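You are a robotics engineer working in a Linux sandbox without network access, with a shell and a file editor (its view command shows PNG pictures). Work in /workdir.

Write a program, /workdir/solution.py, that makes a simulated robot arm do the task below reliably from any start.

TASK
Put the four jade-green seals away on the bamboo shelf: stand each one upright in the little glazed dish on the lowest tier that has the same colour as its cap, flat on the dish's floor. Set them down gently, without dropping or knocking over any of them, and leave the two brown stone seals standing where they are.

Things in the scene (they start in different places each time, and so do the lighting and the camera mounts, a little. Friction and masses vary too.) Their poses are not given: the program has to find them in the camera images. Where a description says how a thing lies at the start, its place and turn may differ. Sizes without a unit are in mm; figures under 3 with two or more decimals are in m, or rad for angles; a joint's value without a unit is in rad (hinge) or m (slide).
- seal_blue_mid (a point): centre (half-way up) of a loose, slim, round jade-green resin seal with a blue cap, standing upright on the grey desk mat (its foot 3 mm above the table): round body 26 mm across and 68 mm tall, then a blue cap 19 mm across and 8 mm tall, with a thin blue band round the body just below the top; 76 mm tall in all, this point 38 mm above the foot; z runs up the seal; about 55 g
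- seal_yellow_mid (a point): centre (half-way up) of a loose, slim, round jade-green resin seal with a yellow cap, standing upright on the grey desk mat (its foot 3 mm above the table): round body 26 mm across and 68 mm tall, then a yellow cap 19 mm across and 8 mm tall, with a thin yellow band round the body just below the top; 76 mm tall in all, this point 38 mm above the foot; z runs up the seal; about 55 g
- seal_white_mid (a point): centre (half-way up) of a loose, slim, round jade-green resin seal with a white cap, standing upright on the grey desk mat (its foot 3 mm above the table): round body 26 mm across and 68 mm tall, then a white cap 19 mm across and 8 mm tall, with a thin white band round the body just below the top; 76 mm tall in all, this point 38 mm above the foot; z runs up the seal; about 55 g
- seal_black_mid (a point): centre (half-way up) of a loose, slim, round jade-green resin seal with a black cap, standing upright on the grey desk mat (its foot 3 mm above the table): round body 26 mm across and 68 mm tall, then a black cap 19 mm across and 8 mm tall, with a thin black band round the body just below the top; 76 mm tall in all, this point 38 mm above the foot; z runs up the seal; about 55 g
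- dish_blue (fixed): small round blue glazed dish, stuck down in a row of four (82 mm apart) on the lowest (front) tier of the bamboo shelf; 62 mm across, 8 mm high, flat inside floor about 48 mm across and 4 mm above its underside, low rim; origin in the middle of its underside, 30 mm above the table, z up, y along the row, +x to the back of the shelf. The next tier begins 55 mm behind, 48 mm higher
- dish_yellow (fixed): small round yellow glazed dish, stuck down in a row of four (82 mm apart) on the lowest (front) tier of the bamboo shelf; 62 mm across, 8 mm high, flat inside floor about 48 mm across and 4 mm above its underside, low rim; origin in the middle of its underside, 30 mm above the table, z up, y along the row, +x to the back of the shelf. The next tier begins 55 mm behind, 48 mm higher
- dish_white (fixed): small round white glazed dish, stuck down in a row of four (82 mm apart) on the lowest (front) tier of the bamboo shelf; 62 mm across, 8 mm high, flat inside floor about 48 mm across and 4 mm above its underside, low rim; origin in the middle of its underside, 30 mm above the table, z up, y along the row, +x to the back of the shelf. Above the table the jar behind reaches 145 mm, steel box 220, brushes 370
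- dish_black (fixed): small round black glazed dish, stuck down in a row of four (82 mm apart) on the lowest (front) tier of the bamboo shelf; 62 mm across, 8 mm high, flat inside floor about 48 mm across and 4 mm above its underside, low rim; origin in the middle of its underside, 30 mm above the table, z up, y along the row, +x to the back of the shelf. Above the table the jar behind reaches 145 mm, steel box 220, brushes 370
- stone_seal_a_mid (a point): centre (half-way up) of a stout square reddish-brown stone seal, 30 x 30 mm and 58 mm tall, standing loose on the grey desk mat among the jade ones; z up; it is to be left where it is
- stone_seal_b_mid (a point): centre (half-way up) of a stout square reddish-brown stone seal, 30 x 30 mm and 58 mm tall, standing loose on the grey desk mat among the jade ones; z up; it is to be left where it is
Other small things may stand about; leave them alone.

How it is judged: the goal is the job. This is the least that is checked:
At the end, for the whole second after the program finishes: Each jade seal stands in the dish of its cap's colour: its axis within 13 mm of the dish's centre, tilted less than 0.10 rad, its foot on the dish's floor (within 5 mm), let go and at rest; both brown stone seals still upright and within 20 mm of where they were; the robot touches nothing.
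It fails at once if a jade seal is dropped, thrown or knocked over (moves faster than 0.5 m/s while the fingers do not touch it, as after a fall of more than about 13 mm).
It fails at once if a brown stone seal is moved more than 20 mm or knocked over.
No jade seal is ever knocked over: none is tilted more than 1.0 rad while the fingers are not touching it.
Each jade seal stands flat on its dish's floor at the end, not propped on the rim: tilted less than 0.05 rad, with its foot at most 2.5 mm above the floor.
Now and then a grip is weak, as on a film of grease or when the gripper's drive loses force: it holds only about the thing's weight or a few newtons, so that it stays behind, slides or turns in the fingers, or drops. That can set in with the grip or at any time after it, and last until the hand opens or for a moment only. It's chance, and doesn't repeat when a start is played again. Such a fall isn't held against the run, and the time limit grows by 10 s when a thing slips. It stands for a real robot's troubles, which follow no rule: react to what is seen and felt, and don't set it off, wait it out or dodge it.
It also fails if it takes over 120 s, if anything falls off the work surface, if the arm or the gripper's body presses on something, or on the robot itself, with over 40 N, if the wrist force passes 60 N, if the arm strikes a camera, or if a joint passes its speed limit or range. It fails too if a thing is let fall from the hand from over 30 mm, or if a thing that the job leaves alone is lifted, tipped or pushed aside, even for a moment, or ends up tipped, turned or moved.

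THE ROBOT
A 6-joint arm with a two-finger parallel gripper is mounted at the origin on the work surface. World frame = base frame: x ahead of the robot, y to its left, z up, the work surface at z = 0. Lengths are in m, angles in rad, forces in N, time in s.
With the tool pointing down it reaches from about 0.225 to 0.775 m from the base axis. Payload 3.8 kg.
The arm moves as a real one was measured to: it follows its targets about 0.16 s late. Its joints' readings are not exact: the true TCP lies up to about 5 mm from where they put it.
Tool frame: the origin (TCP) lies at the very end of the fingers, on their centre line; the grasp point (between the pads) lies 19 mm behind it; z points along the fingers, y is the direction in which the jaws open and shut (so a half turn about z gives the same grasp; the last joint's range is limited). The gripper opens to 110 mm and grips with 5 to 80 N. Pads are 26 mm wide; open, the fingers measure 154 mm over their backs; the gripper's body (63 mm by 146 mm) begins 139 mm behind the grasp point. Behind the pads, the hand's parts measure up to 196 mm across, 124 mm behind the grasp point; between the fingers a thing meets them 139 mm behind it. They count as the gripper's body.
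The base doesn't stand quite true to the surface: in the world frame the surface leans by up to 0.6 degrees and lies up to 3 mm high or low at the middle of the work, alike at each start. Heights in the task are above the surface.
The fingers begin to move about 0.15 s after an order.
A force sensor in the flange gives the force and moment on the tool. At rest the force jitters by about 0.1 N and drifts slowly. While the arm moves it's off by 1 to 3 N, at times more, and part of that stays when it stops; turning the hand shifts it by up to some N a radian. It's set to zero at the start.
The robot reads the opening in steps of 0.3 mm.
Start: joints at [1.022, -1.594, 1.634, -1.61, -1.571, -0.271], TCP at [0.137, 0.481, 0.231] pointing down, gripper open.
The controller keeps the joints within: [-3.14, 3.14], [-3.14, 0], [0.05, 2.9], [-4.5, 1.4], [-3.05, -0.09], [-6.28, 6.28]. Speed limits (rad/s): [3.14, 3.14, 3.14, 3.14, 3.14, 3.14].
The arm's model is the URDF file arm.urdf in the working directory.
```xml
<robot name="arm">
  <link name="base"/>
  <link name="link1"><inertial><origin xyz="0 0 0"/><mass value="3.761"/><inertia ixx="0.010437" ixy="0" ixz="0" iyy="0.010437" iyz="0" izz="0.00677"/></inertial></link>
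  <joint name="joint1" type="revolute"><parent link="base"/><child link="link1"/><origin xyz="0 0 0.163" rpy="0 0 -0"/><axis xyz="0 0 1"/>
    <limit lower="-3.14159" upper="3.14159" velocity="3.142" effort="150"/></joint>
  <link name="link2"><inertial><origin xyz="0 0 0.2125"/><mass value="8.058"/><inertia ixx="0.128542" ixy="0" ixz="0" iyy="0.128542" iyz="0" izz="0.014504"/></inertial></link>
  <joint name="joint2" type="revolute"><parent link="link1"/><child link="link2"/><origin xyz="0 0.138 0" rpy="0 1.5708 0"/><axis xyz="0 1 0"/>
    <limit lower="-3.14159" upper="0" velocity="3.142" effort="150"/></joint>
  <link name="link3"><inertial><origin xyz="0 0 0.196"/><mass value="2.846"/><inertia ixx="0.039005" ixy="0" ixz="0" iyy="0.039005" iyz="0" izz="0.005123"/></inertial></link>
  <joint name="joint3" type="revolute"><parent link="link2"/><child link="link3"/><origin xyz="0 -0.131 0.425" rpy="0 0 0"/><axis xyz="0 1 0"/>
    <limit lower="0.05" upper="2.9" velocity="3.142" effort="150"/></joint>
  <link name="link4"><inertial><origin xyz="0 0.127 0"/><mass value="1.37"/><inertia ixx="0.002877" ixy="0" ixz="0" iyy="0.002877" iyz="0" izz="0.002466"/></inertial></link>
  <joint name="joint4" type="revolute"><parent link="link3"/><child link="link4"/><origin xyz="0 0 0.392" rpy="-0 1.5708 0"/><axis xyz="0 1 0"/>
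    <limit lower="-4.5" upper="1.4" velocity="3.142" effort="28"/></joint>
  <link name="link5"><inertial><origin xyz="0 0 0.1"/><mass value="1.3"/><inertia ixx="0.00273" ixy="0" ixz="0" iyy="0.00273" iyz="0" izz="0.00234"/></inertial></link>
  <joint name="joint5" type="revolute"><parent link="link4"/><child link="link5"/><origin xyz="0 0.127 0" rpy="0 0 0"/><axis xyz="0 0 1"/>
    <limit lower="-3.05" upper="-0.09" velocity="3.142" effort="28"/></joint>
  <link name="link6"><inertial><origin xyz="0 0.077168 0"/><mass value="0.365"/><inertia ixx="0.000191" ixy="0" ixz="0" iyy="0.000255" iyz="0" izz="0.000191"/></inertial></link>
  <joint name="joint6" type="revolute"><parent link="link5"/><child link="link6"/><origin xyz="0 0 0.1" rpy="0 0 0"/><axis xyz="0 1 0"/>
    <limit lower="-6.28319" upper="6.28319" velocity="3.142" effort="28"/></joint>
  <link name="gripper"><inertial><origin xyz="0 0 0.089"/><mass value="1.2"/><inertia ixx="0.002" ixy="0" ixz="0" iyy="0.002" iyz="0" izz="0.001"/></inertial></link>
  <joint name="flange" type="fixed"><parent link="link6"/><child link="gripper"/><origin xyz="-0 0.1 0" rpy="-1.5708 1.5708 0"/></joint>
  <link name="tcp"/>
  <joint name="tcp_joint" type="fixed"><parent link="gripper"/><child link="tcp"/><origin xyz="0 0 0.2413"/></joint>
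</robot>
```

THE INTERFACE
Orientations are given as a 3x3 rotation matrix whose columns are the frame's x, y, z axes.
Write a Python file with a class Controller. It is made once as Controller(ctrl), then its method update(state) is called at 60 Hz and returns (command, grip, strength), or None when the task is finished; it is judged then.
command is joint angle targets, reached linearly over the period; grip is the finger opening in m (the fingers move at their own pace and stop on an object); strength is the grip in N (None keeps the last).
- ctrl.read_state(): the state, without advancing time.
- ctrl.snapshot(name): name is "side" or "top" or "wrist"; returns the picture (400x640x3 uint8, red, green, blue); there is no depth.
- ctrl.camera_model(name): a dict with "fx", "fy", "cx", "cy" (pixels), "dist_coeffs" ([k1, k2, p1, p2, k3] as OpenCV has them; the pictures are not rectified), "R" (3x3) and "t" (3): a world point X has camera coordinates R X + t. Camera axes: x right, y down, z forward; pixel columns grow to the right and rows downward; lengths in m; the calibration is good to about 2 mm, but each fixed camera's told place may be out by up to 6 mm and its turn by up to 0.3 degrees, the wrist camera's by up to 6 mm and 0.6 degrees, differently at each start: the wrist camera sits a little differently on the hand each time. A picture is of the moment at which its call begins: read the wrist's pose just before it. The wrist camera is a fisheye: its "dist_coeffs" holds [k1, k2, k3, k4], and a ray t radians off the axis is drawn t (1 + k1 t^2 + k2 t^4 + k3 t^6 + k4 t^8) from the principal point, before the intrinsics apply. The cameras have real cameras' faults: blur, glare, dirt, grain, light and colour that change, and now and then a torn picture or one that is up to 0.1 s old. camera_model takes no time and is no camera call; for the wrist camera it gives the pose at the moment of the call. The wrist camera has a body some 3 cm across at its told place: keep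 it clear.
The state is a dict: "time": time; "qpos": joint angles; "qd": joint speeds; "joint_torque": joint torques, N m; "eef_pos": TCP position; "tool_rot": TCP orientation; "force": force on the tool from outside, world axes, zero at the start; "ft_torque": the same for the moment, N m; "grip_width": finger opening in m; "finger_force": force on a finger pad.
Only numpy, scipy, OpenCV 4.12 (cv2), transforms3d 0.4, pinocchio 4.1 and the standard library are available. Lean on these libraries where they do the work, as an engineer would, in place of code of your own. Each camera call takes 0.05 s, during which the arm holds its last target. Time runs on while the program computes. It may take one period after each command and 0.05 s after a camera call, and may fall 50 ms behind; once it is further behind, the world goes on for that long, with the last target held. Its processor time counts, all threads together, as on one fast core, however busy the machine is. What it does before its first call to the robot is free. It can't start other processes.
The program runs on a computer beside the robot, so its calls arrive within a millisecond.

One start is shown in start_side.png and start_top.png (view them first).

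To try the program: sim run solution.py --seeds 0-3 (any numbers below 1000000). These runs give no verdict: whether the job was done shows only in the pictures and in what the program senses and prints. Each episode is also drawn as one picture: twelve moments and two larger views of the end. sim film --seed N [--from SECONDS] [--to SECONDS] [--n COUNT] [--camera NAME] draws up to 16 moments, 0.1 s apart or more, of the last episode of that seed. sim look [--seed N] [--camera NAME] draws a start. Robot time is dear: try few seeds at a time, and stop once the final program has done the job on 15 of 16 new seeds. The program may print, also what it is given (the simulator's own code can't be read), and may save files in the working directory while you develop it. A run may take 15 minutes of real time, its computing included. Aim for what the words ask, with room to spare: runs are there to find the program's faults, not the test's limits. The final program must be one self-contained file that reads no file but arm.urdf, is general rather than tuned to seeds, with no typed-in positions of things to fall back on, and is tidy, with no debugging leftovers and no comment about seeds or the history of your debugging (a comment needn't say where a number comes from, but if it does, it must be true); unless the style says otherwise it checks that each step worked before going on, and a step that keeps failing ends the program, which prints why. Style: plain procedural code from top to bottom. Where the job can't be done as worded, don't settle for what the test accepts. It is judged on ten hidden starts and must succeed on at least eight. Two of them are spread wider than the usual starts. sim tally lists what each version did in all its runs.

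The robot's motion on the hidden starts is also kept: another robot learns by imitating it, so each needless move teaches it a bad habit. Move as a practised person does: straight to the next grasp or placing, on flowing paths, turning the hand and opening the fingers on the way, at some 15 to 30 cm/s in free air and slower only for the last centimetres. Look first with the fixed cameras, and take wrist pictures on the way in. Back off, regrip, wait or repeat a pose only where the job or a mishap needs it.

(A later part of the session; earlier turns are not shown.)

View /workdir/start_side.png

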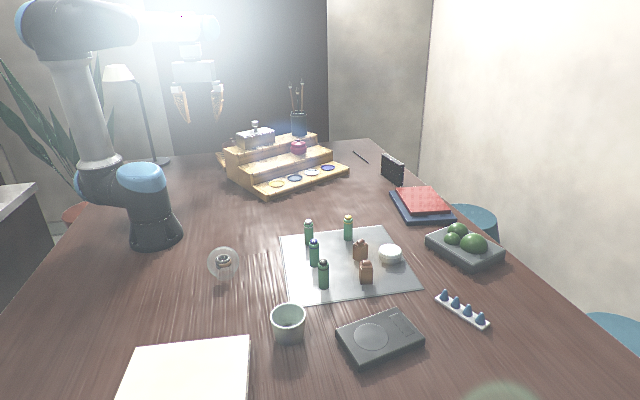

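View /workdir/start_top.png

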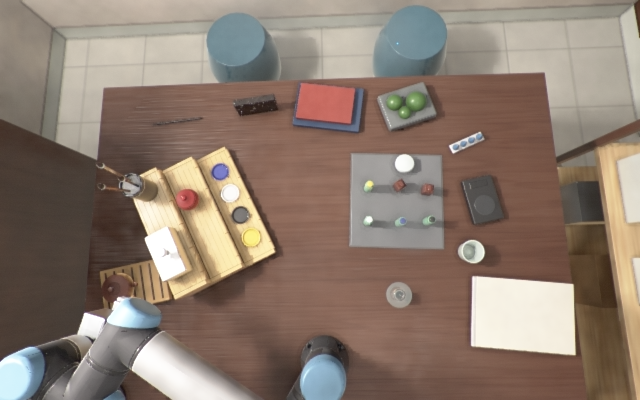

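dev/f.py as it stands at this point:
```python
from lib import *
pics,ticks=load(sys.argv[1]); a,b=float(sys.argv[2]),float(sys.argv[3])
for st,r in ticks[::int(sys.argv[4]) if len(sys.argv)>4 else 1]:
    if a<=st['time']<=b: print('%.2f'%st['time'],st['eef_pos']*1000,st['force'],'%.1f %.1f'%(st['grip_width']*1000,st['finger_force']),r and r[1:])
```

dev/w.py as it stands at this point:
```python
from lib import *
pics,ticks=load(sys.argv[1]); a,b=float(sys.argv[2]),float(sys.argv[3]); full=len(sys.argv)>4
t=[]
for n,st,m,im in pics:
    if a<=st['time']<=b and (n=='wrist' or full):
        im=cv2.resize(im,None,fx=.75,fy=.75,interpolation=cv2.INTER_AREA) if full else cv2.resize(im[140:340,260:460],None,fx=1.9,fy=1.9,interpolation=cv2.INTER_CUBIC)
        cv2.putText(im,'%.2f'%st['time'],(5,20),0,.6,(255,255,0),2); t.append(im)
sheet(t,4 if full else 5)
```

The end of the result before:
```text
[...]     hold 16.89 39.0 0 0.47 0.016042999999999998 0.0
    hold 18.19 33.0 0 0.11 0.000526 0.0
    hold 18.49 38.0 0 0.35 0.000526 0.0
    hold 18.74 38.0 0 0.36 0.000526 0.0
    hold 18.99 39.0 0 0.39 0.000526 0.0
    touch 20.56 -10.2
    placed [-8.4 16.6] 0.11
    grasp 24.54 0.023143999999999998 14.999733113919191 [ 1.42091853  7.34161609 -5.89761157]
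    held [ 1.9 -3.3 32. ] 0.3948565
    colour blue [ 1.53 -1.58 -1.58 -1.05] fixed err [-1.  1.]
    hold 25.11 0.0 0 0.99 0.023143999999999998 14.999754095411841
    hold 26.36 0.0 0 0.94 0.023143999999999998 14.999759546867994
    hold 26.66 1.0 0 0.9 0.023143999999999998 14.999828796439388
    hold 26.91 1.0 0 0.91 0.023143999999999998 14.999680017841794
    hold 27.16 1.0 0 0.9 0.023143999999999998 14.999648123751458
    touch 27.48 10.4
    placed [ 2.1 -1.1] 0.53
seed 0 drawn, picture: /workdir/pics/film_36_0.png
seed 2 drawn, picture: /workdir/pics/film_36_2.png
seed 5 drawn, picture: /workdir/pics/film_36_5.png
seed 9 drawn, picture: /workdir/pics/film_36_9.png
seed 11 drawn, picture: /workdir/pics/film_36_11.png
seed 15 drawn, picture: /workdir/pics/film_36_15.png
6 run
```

```bash
cd /workdir; python dev/f.py e2 4.4 5.5 2; echo;  python dev/f.py e2 11.7 12.5 2; echo; python dev/f.py e15 16.2 17.1 2; python dev/w.py e2 3.5 13.5; cp pics/m0.png pics/m1.png; python dev/w.py e0 2.5 26 
```

View /workdir/pics/m1.png

View /workdir/pics/m0.png

```text
4.42 [598.91  -9.03  36.15] [-1.48 -1.79  0.35] 50.0 0.0 (0.0, 15.0)
4.45 [598.92  -9.03  35.74] [-1.32 -1.09  0.45] 50.0 0.0 (0.0, 15.0)
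4.48 [598.94  -9.04  35.48] [-1.66 -1.24  0.65] 47.1 0.0 (0.0, 15.0)
4.52 [598.96  -9.04  35.32] [-1.62 -1.39  0.66] 38.4 0.0 (0.0, 15.0)
4.55 [598.97  -9.04  35.2 ] [-1.78 -0.94  1.59] 27.1 1.1 (0.0, 15.0)
4.58 [598.99  -9.05  35.14] [-1.58 -0.98  1.57] 23.4 15.0 (0.0, 15.0)
4.67 [599.04  -9.06  35.11] [-1.58 -1.2   1.92] 23.4 15.0 (0.0, 15.0)
4.70 [599.05  -9.06  35.13] [-1.82 -1.28  1.82] 23.4 15.0 (0.0, 15.0)
4.73 [598.99  -9.05  35.19] [-1.1  -1.16  0.37] 23.4 15.0 (0.0, 15.0)
4.77 [598.91  -9.03  35.46] [-1.26 -0.91 -0.48] 23.4 10.9 (0.0, 15.0)
4.80 [598.84  -9.01  36.15] [-1.21 -1.07 -0.88] 24.7 3.5 (0.0, 15.0)
4.83 [598.81  -9.01  37.39] [-0.93 -1.   -0.72] 25.0 2.4 (0.0, 15.0)
4.87 [598.79  -9.01  39.2 ] [-1.51 -1.56 -1.16] 25.0 2.1 (0.0, 15.0)
4.90 [598.79  -9.01  41.64] [-1.93 -1.9  -1.46] 25.0 2.1 (0.0, 15.0)
4.93 [598.79  -9.01  44.72] [-2.54 -1.69 -1.67] 25.0 2.1 (0.0, 15.0)
4.97 [598.82  -9.01  48.42] [-2.9  -2.16 -1.52] 24.7 2.0 (0.0, 15.0)
5.00 [598.85  -9.02  52.71] [-2.68 -1.76 -3.7 ] 24.7 2.0 (0.0, 15.0)
5.03 [598.9   -9.03  57.55] [-2.99 -1.43 -2.67] 24.7 2.0 (0.0, 15.0)
5.07 [598.96  -9.05  62.9 ] [-2.22 -1.85 -2.01] 24.2 2.0 (0.0, 15.0)
5.10 [599.02  -9.07  68.69] [-0.75 -2.78 -2.76] 23.4 2.0 (0.0, 15.0)
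5.13 [599.09  -9.08  74.86] [-2.41 -2.76 -1.3 ] 16.8 1.7 (0.0, 15.0)
5.22 [599.2   -9.1   91.89] [-1.93 -2.08 -1.34] 5.0 0.0 (0.0, 15.0)
5.25 [599.46  -9.15  98.69] [-0.57 -1.1   0.34] 2.4 0.0 (0.0, 15.0)
5.28 [599.3   -9.06 105.17] [-1.64 -1.73 -0.64] 1.3 0.0 (0.0, 15.0)
5.32 [598.99  -8.78 111.84] [-1.06 -1.48 -1.98] 0.5 0.0 (0.0, 15.0)
5.35 [598.45  -8.23 118.52] [-1.57 -1.75 -0.69] 0.5 0.0 (0.0, 15.0)
5.38 [597.54  -7.28 125.02] [-1.63 -1.32 -1.26] 0.5 0.0 (0.0, 15.0)
5.42 [596.17  -5.88 131.22] [-2.61 -1.03  0.32] 0.5 0.0 (0.0, 15.0)
5.45 [594.33  -3.98 137.02] [-1.51 -3.02 -0.08] 0.5 0.0 (0.0, 15.0)
5.48 [591.98  -1.57 142.37] [-1.99 -1.47  0.07] 0.5 0.0 (0.0, 15.0)

11.70 [494.17   4.18  35.19] [-2.04  1.17 -0.47] 24.2 6.8 (0.0, 15.0)
11.73 [494.22   4.13  35.16] [-1.77 -1.96  1.01] 23.1 15.0 (0.0, 15.0)
11.82 [494.27   4.11  35.13] [-2.07 -1.94  1.99] 23.1 15.0 (0.0, 15.0)
11.85 [494.27   4.11  35.14] [-1.96 -1.81  1.88] 23.1 15.0 (0.0, 15.0)
11.88 [494.2    4.12  35.21] [-1.58 -1.91 -0.64] 23.1 15.0 (0.0, 15.0)
11.92 [494.11   4.16  35.49] [-1.89 -1.47 -0.57] 24.2 5.6 (0.0, 15.0)
11.95 [494.05   4.18  36.19] [-1.56 -1.83  0.02] 24.5 4.2 (0.0, 15.0)
11.98 [494.     4.19  37.42] [-2.04 -1.39 -0.53] 24.5 3.9 (0.0, 15.0)
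12.02 [493.99   4.19  39.25] [-1.95 -1.75 -1.57] 24.5 3.9 (0.0, 15.0)
12.05 [493.98   4.2   41.69] [-1.51 -1.93 -1.42] 24.5 3.8 (0.0, 15.0)
12.08 [493.99   4.19  44.77] [-1.6  -0.94 -1.79] 24.5 3.8 (0.0, 15.0)
12.12 [494.01   4.19  48.46] [-1.53 -1.52 -2.84] 24.5 3.8 (0.0, 15.0)
12.15 [494.06   4.18  52.75] [-1.22 -0.67 -1.81] 24.2 3.8 (0.0, 15.0)
12.18 [494.12   4.16  57.59] [-0.56 -1.31 -1.17] 23.9 3.8 (0.0, 15.0)
12.22 [494.18   4.14  62.93] [-0.33 -2.12 -0.97] 23.7 3.8 (0.0, 15.0)
12.25 [494.25   4.14  68.71] [-0.59 -2.16 -1.77] 22.6 3.7 (0.0, 15.0)
12.28 [494.33   4.12  74.87] [-1.89 -1.88  0.03] 15.5 6.4 (0.0, 15.0)
12.37 [494.47   4.08  91.91] [-2.82 -0.41  0.26] 4.2 0.0 (0.0, 15.0)
12.40 [494.74   4.02  98.66] [-1.59 -0.87  0.86] 2.1 0.0 (0.0, 15.0)
12.43 [494.63   4.19 105.13] [-1.94 -1.77 -0.57] 1.1 0.0 (0.0, 15.0)
12.47 [494.55   4.69 111.81] [-2.22 -4.05 -0.39] 0.5 0.0 (0.0, 15.0)
12.50 [494.48   5.73 118.5 ] [-1.02 -4.67 -0.31] 0.5 0.0 (0.0, 15.0)

16.23 [486.86 -91.61  35.24] [ 1.59 -4.68  0.43] 30.0 0.0 (0.0, 15.0)
16.26 [486.88 -91.62  35.17] [ 1.36 -4.69  2.29] 23.4 15.0 (0.0, 15.0)
16.34 [486.95 -91.65  35.16] [ 0.96 -4.29  2.63] 23.4 15.0 (0.0, 15.0)
16.38 [486.96 -91.66  35.16] [ 0.86 -4.77  2.91] 23.4 15.0 (0.0, 15.0)
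16.41 [486.95 -91.65  35.19] [ 1.11 -4.35  1.55] 23.4 15.0 (0.0, 15.0)
16.44 [486.85 -91.61  35.33] [ 1.65 -4.69 -0.66] 23.7 10.8 (0.0, 15.0)
16.48 [486.77 -91.56  35.78] [ 1.76 -4.34 -0.8 ] 24.7 3.4 (0.0, 15.0)
16.51 [486.72 -91.55  36.74] [ 1.08 -4.23 -0.79] 25.0 2.2 (0.0, 15.0)
16.54 [486.69 -91.53  38.27] [ 1.1  -4.12 -1.27] 25.0 2.0 (0.0, 15.0)
16.57 [486.68 -91.53  40.39] [ 1.32 -4.93 -1.47] 25.0 1.9 (0.0, 15.0)
16.61 [486.68 -91.54  43.15] [ 1.07 -4.71 -1.41] 25.0 1.9 (0.0, 15.0)
16.64 [486.71 -91.55  46.54] [ 1.67 -4.65 -0.18] 25.0 1.9 (0.0, 15.0)
16.68 [486.74 -91.57  50.54] [ 0.93 -4.81  0.01] 24.7 1.9 (0.0, 15.0)
16.71 [486.78 -91.58  55.11] [ 1.86 -4.65  0.01] 24.7 1.9 (0.0, 15.0)
16.74 [486.84 -91.61  60.21] [ 1.1  -3.85 -0.76] 24.5 1.9 (0.0, 15.0)
16.77 [486.9  -91.64  65.77] [ 0.47 -4.34 -0.69] 23.9 1.8 (0.0, 15.0)
16.81 [486.97 -91.68  71.75] [ 1.79 -5.21 -0.55] 22.4 0.9 (0.0, 15.0)
16.84 [487.04 -91.7   78.07] [ 1.22 -5.06 -0.57] 16.0 1.4 (0.0, 15.0)
16.93 [487.27 -91.81  95.37] [ 0.62 -5.67  0.95] 3.4 0.0 (0.0, 15.0)
16.96 [487.37 -91.77 101.87] [ 0.51 -5.82  0.42] 1.8 0.0 (0.0, 15.0)
16.99 [487.36 -91.56 108.46] [ 2.2  -5.66  1.52] 0.8 0.0 (0.0, 15.0)
17.02 [487.54 -91.16 115.17] [ 1.59 -5.07  1.48] 0.5 0.0 (0.0, 15.0)
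17.06 [487.9  -90.4  121.78] [ 1.4  -4.3   0.68] 0.5 0.0 (0.0, 15.0)
17.09 [488.43 -89.2  128.14] [ 0.76 -5.11  1.  ] 0.5 0.0 (0.0, 15.0)
```

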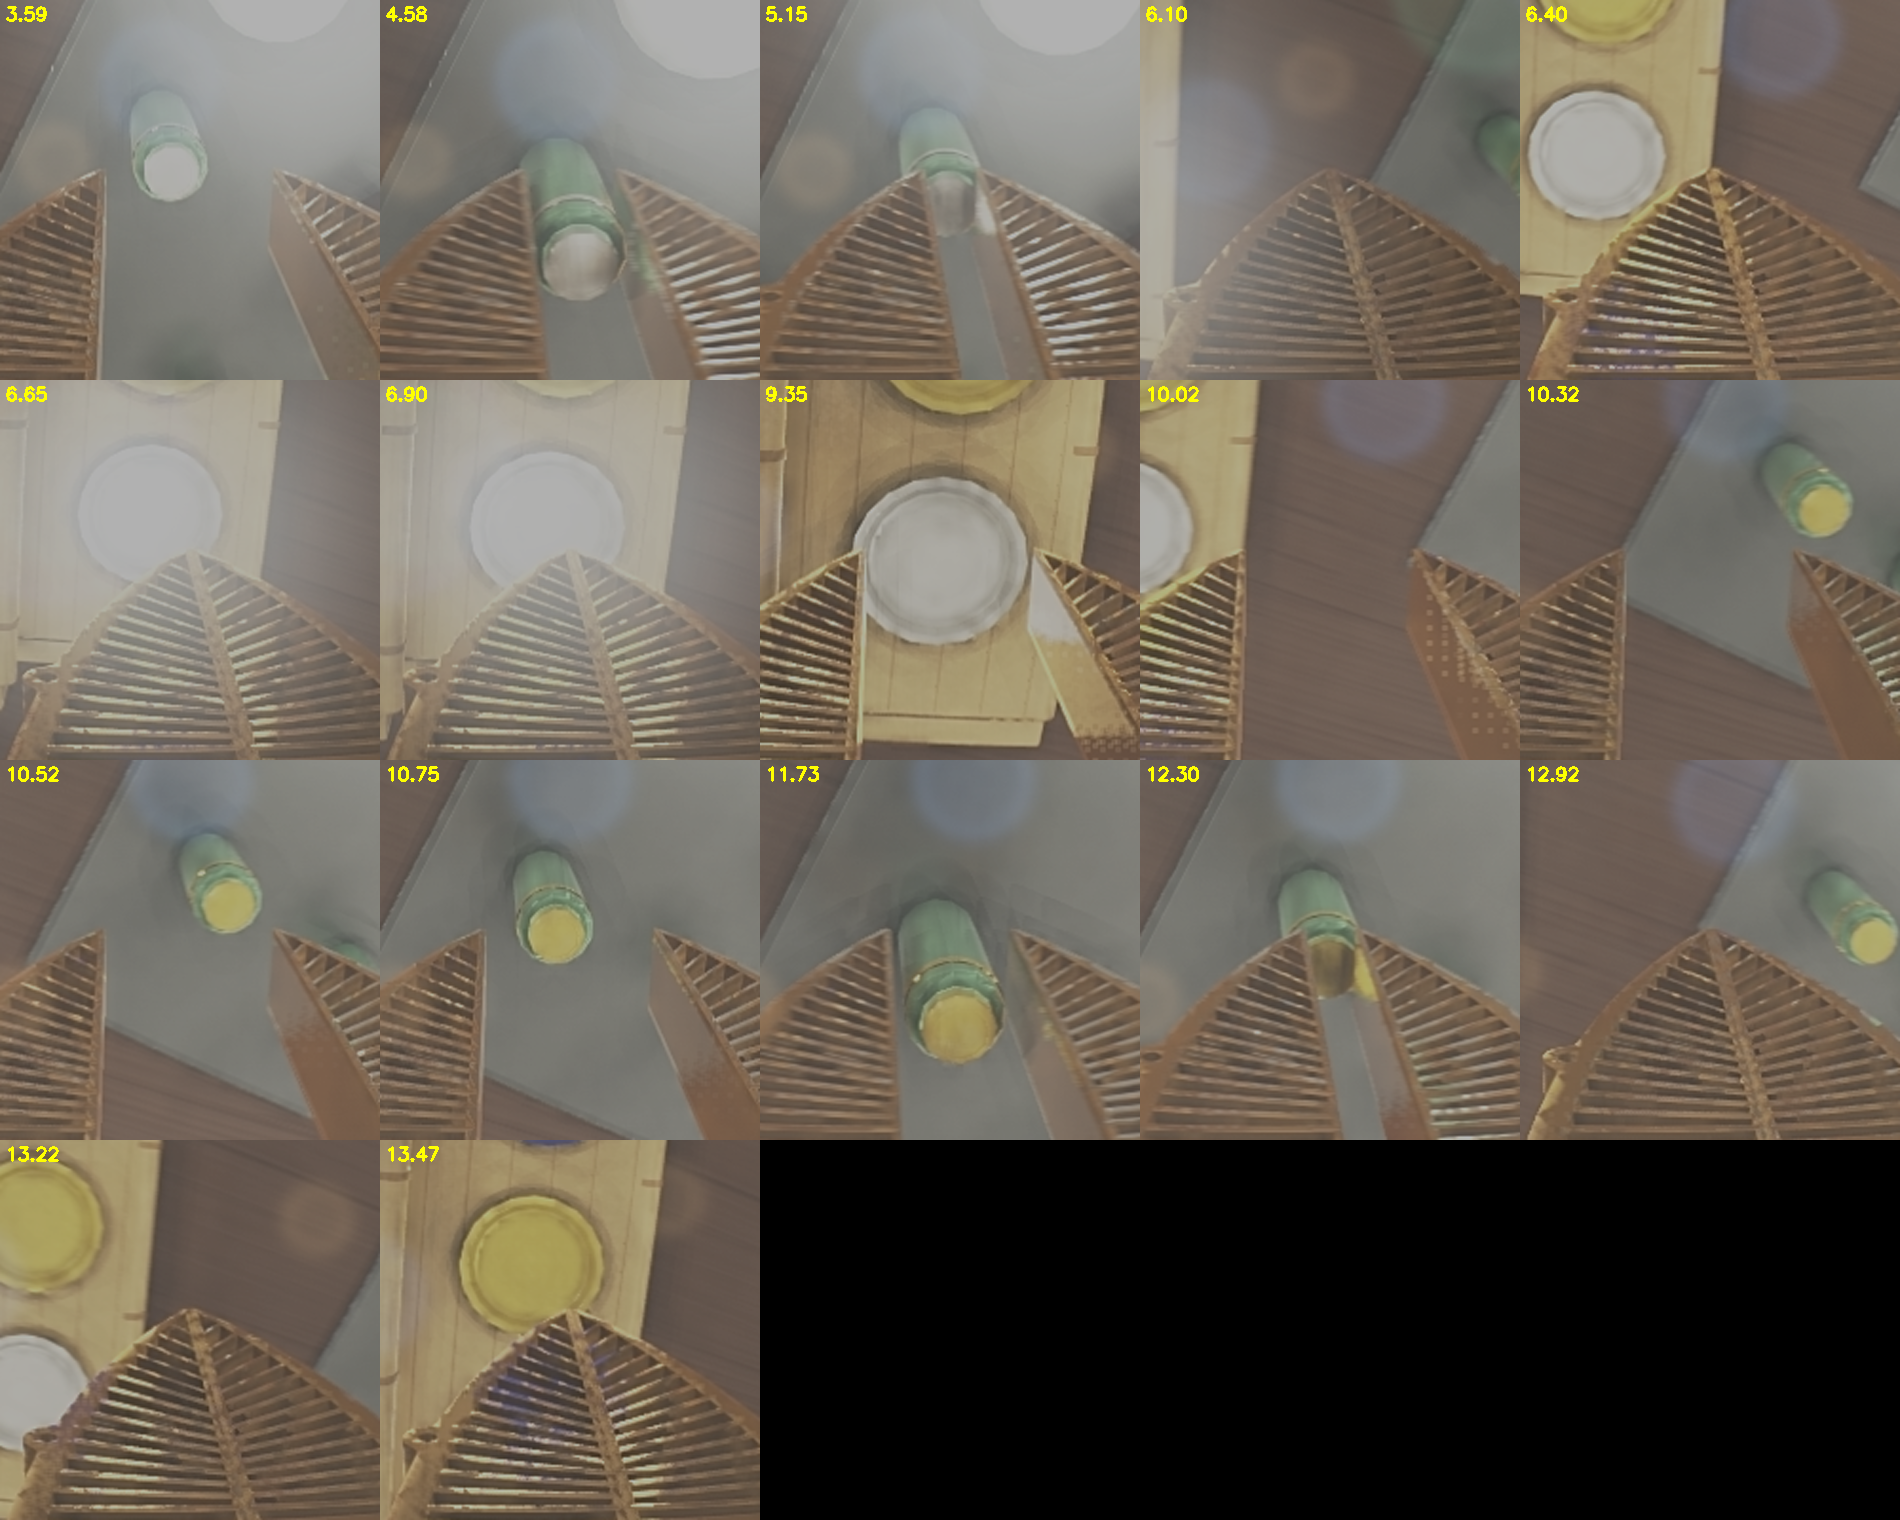

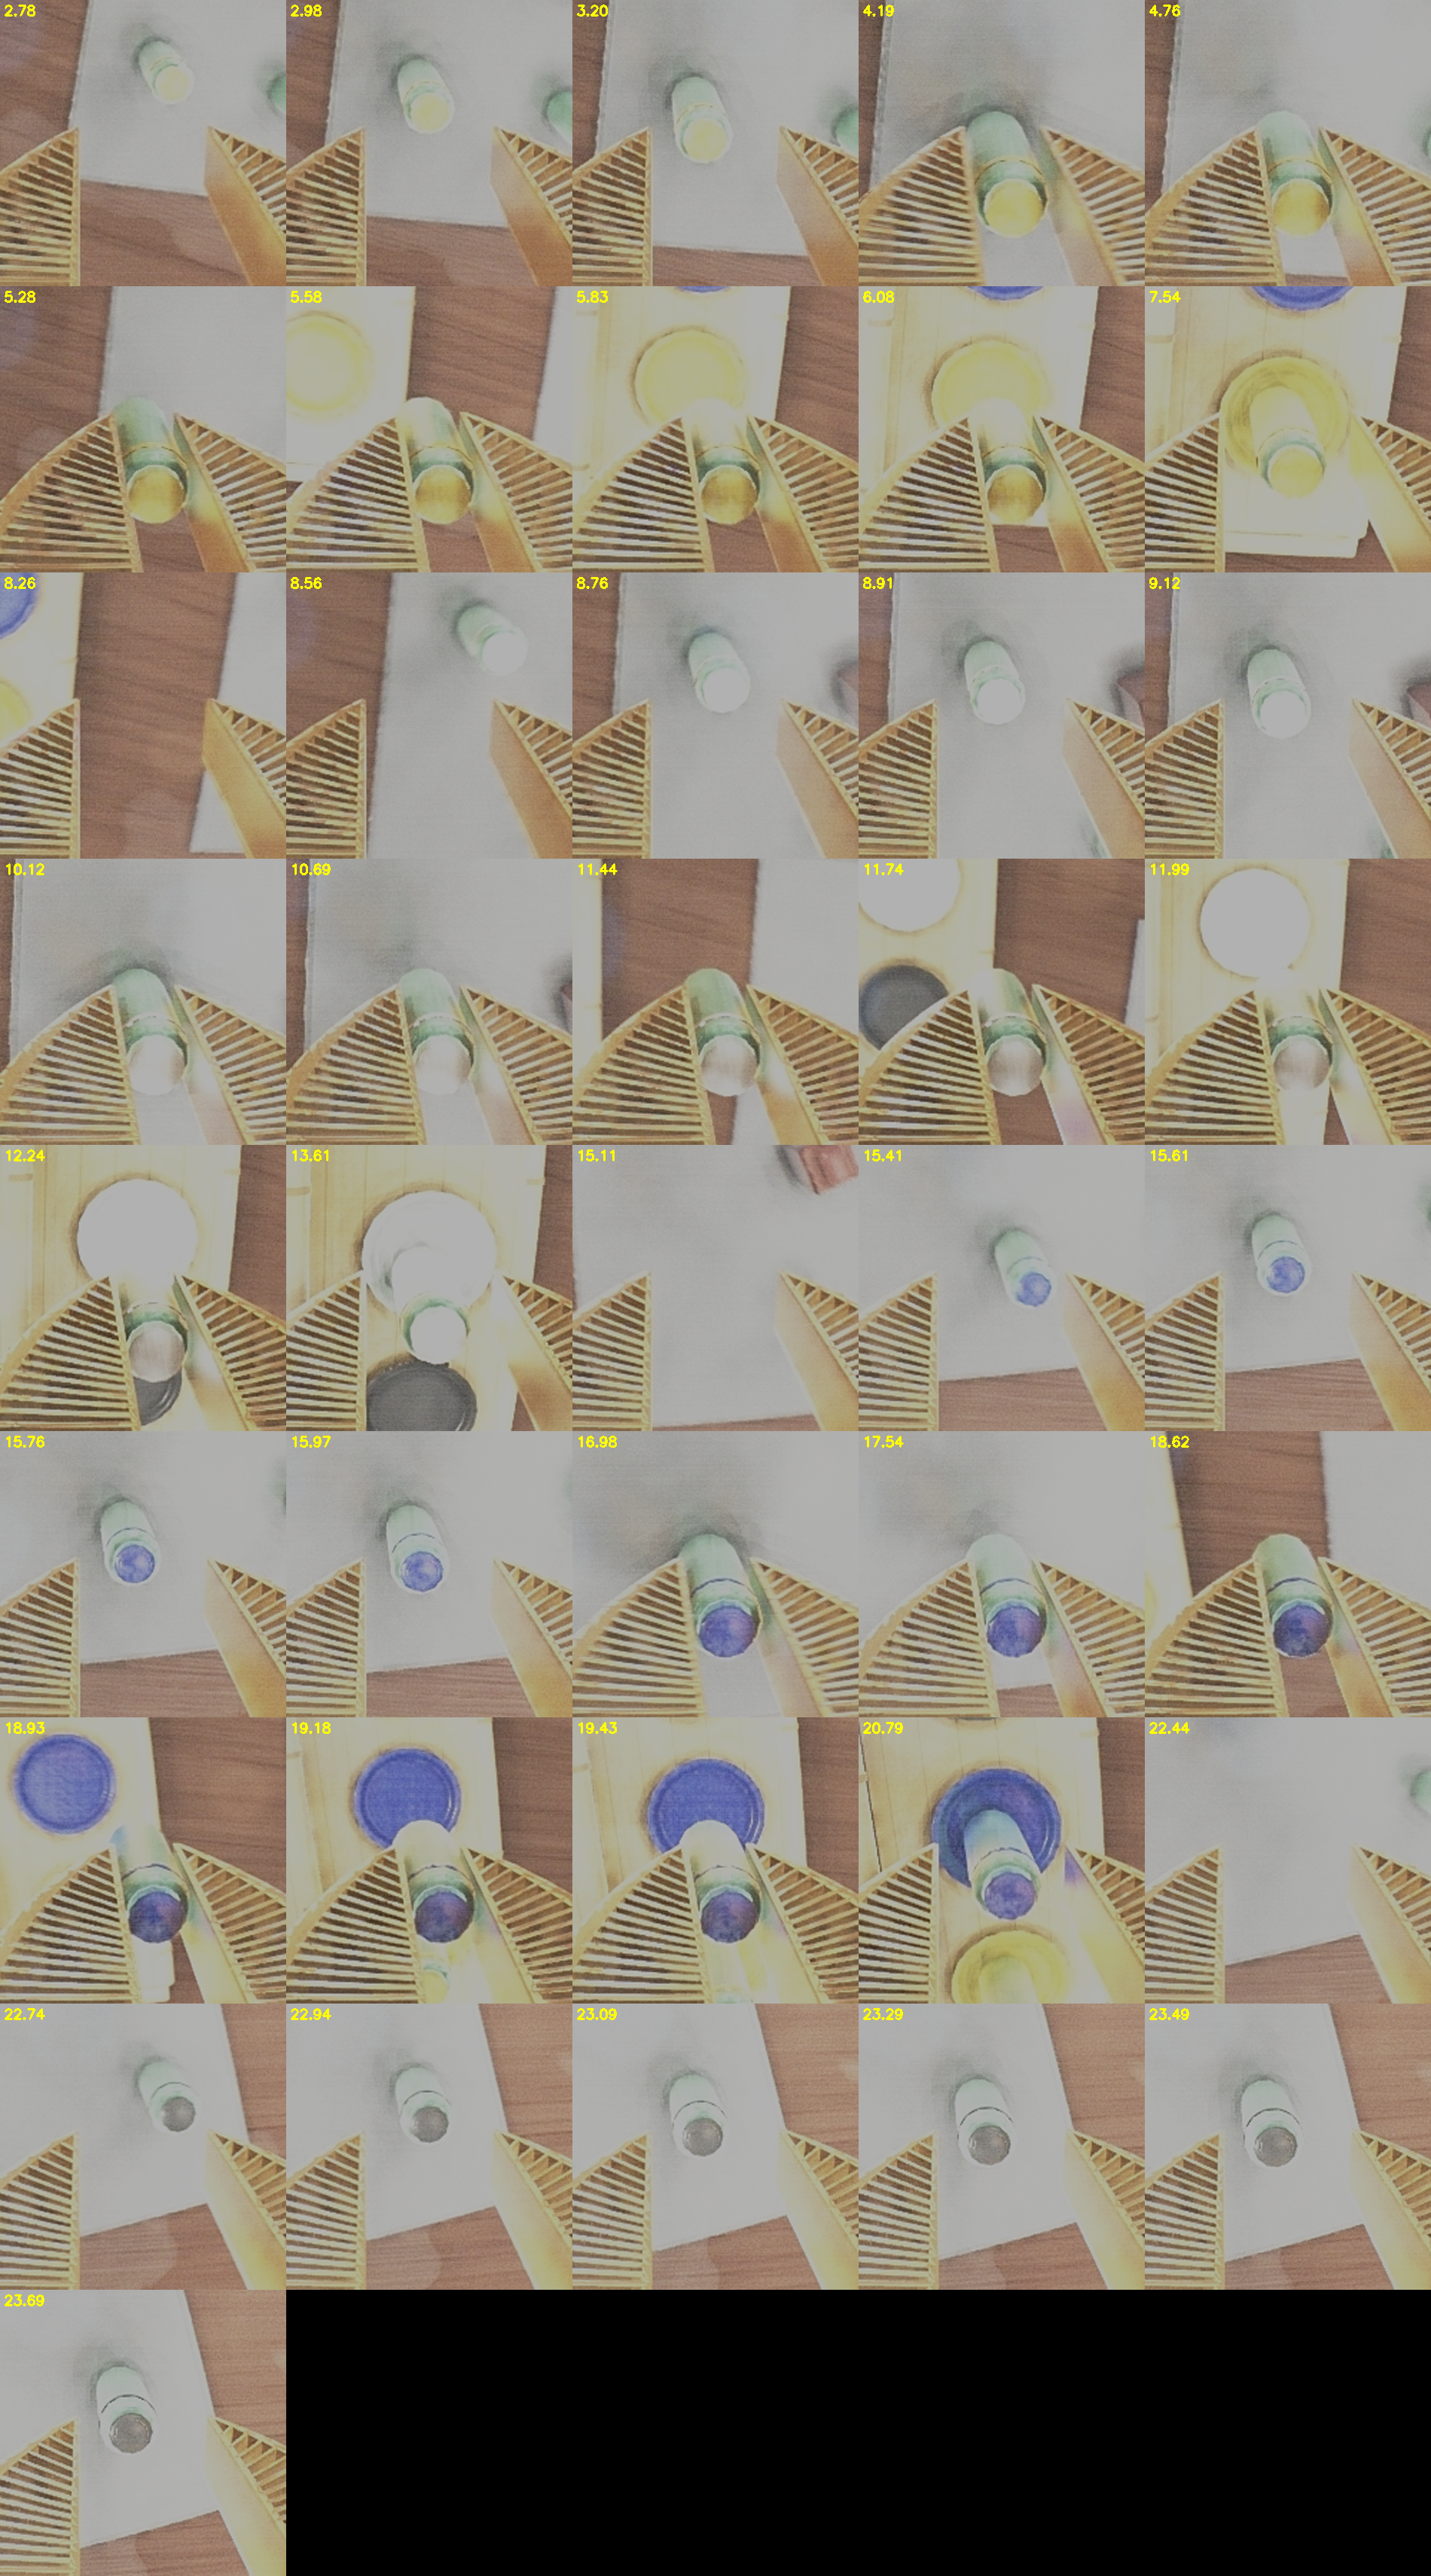

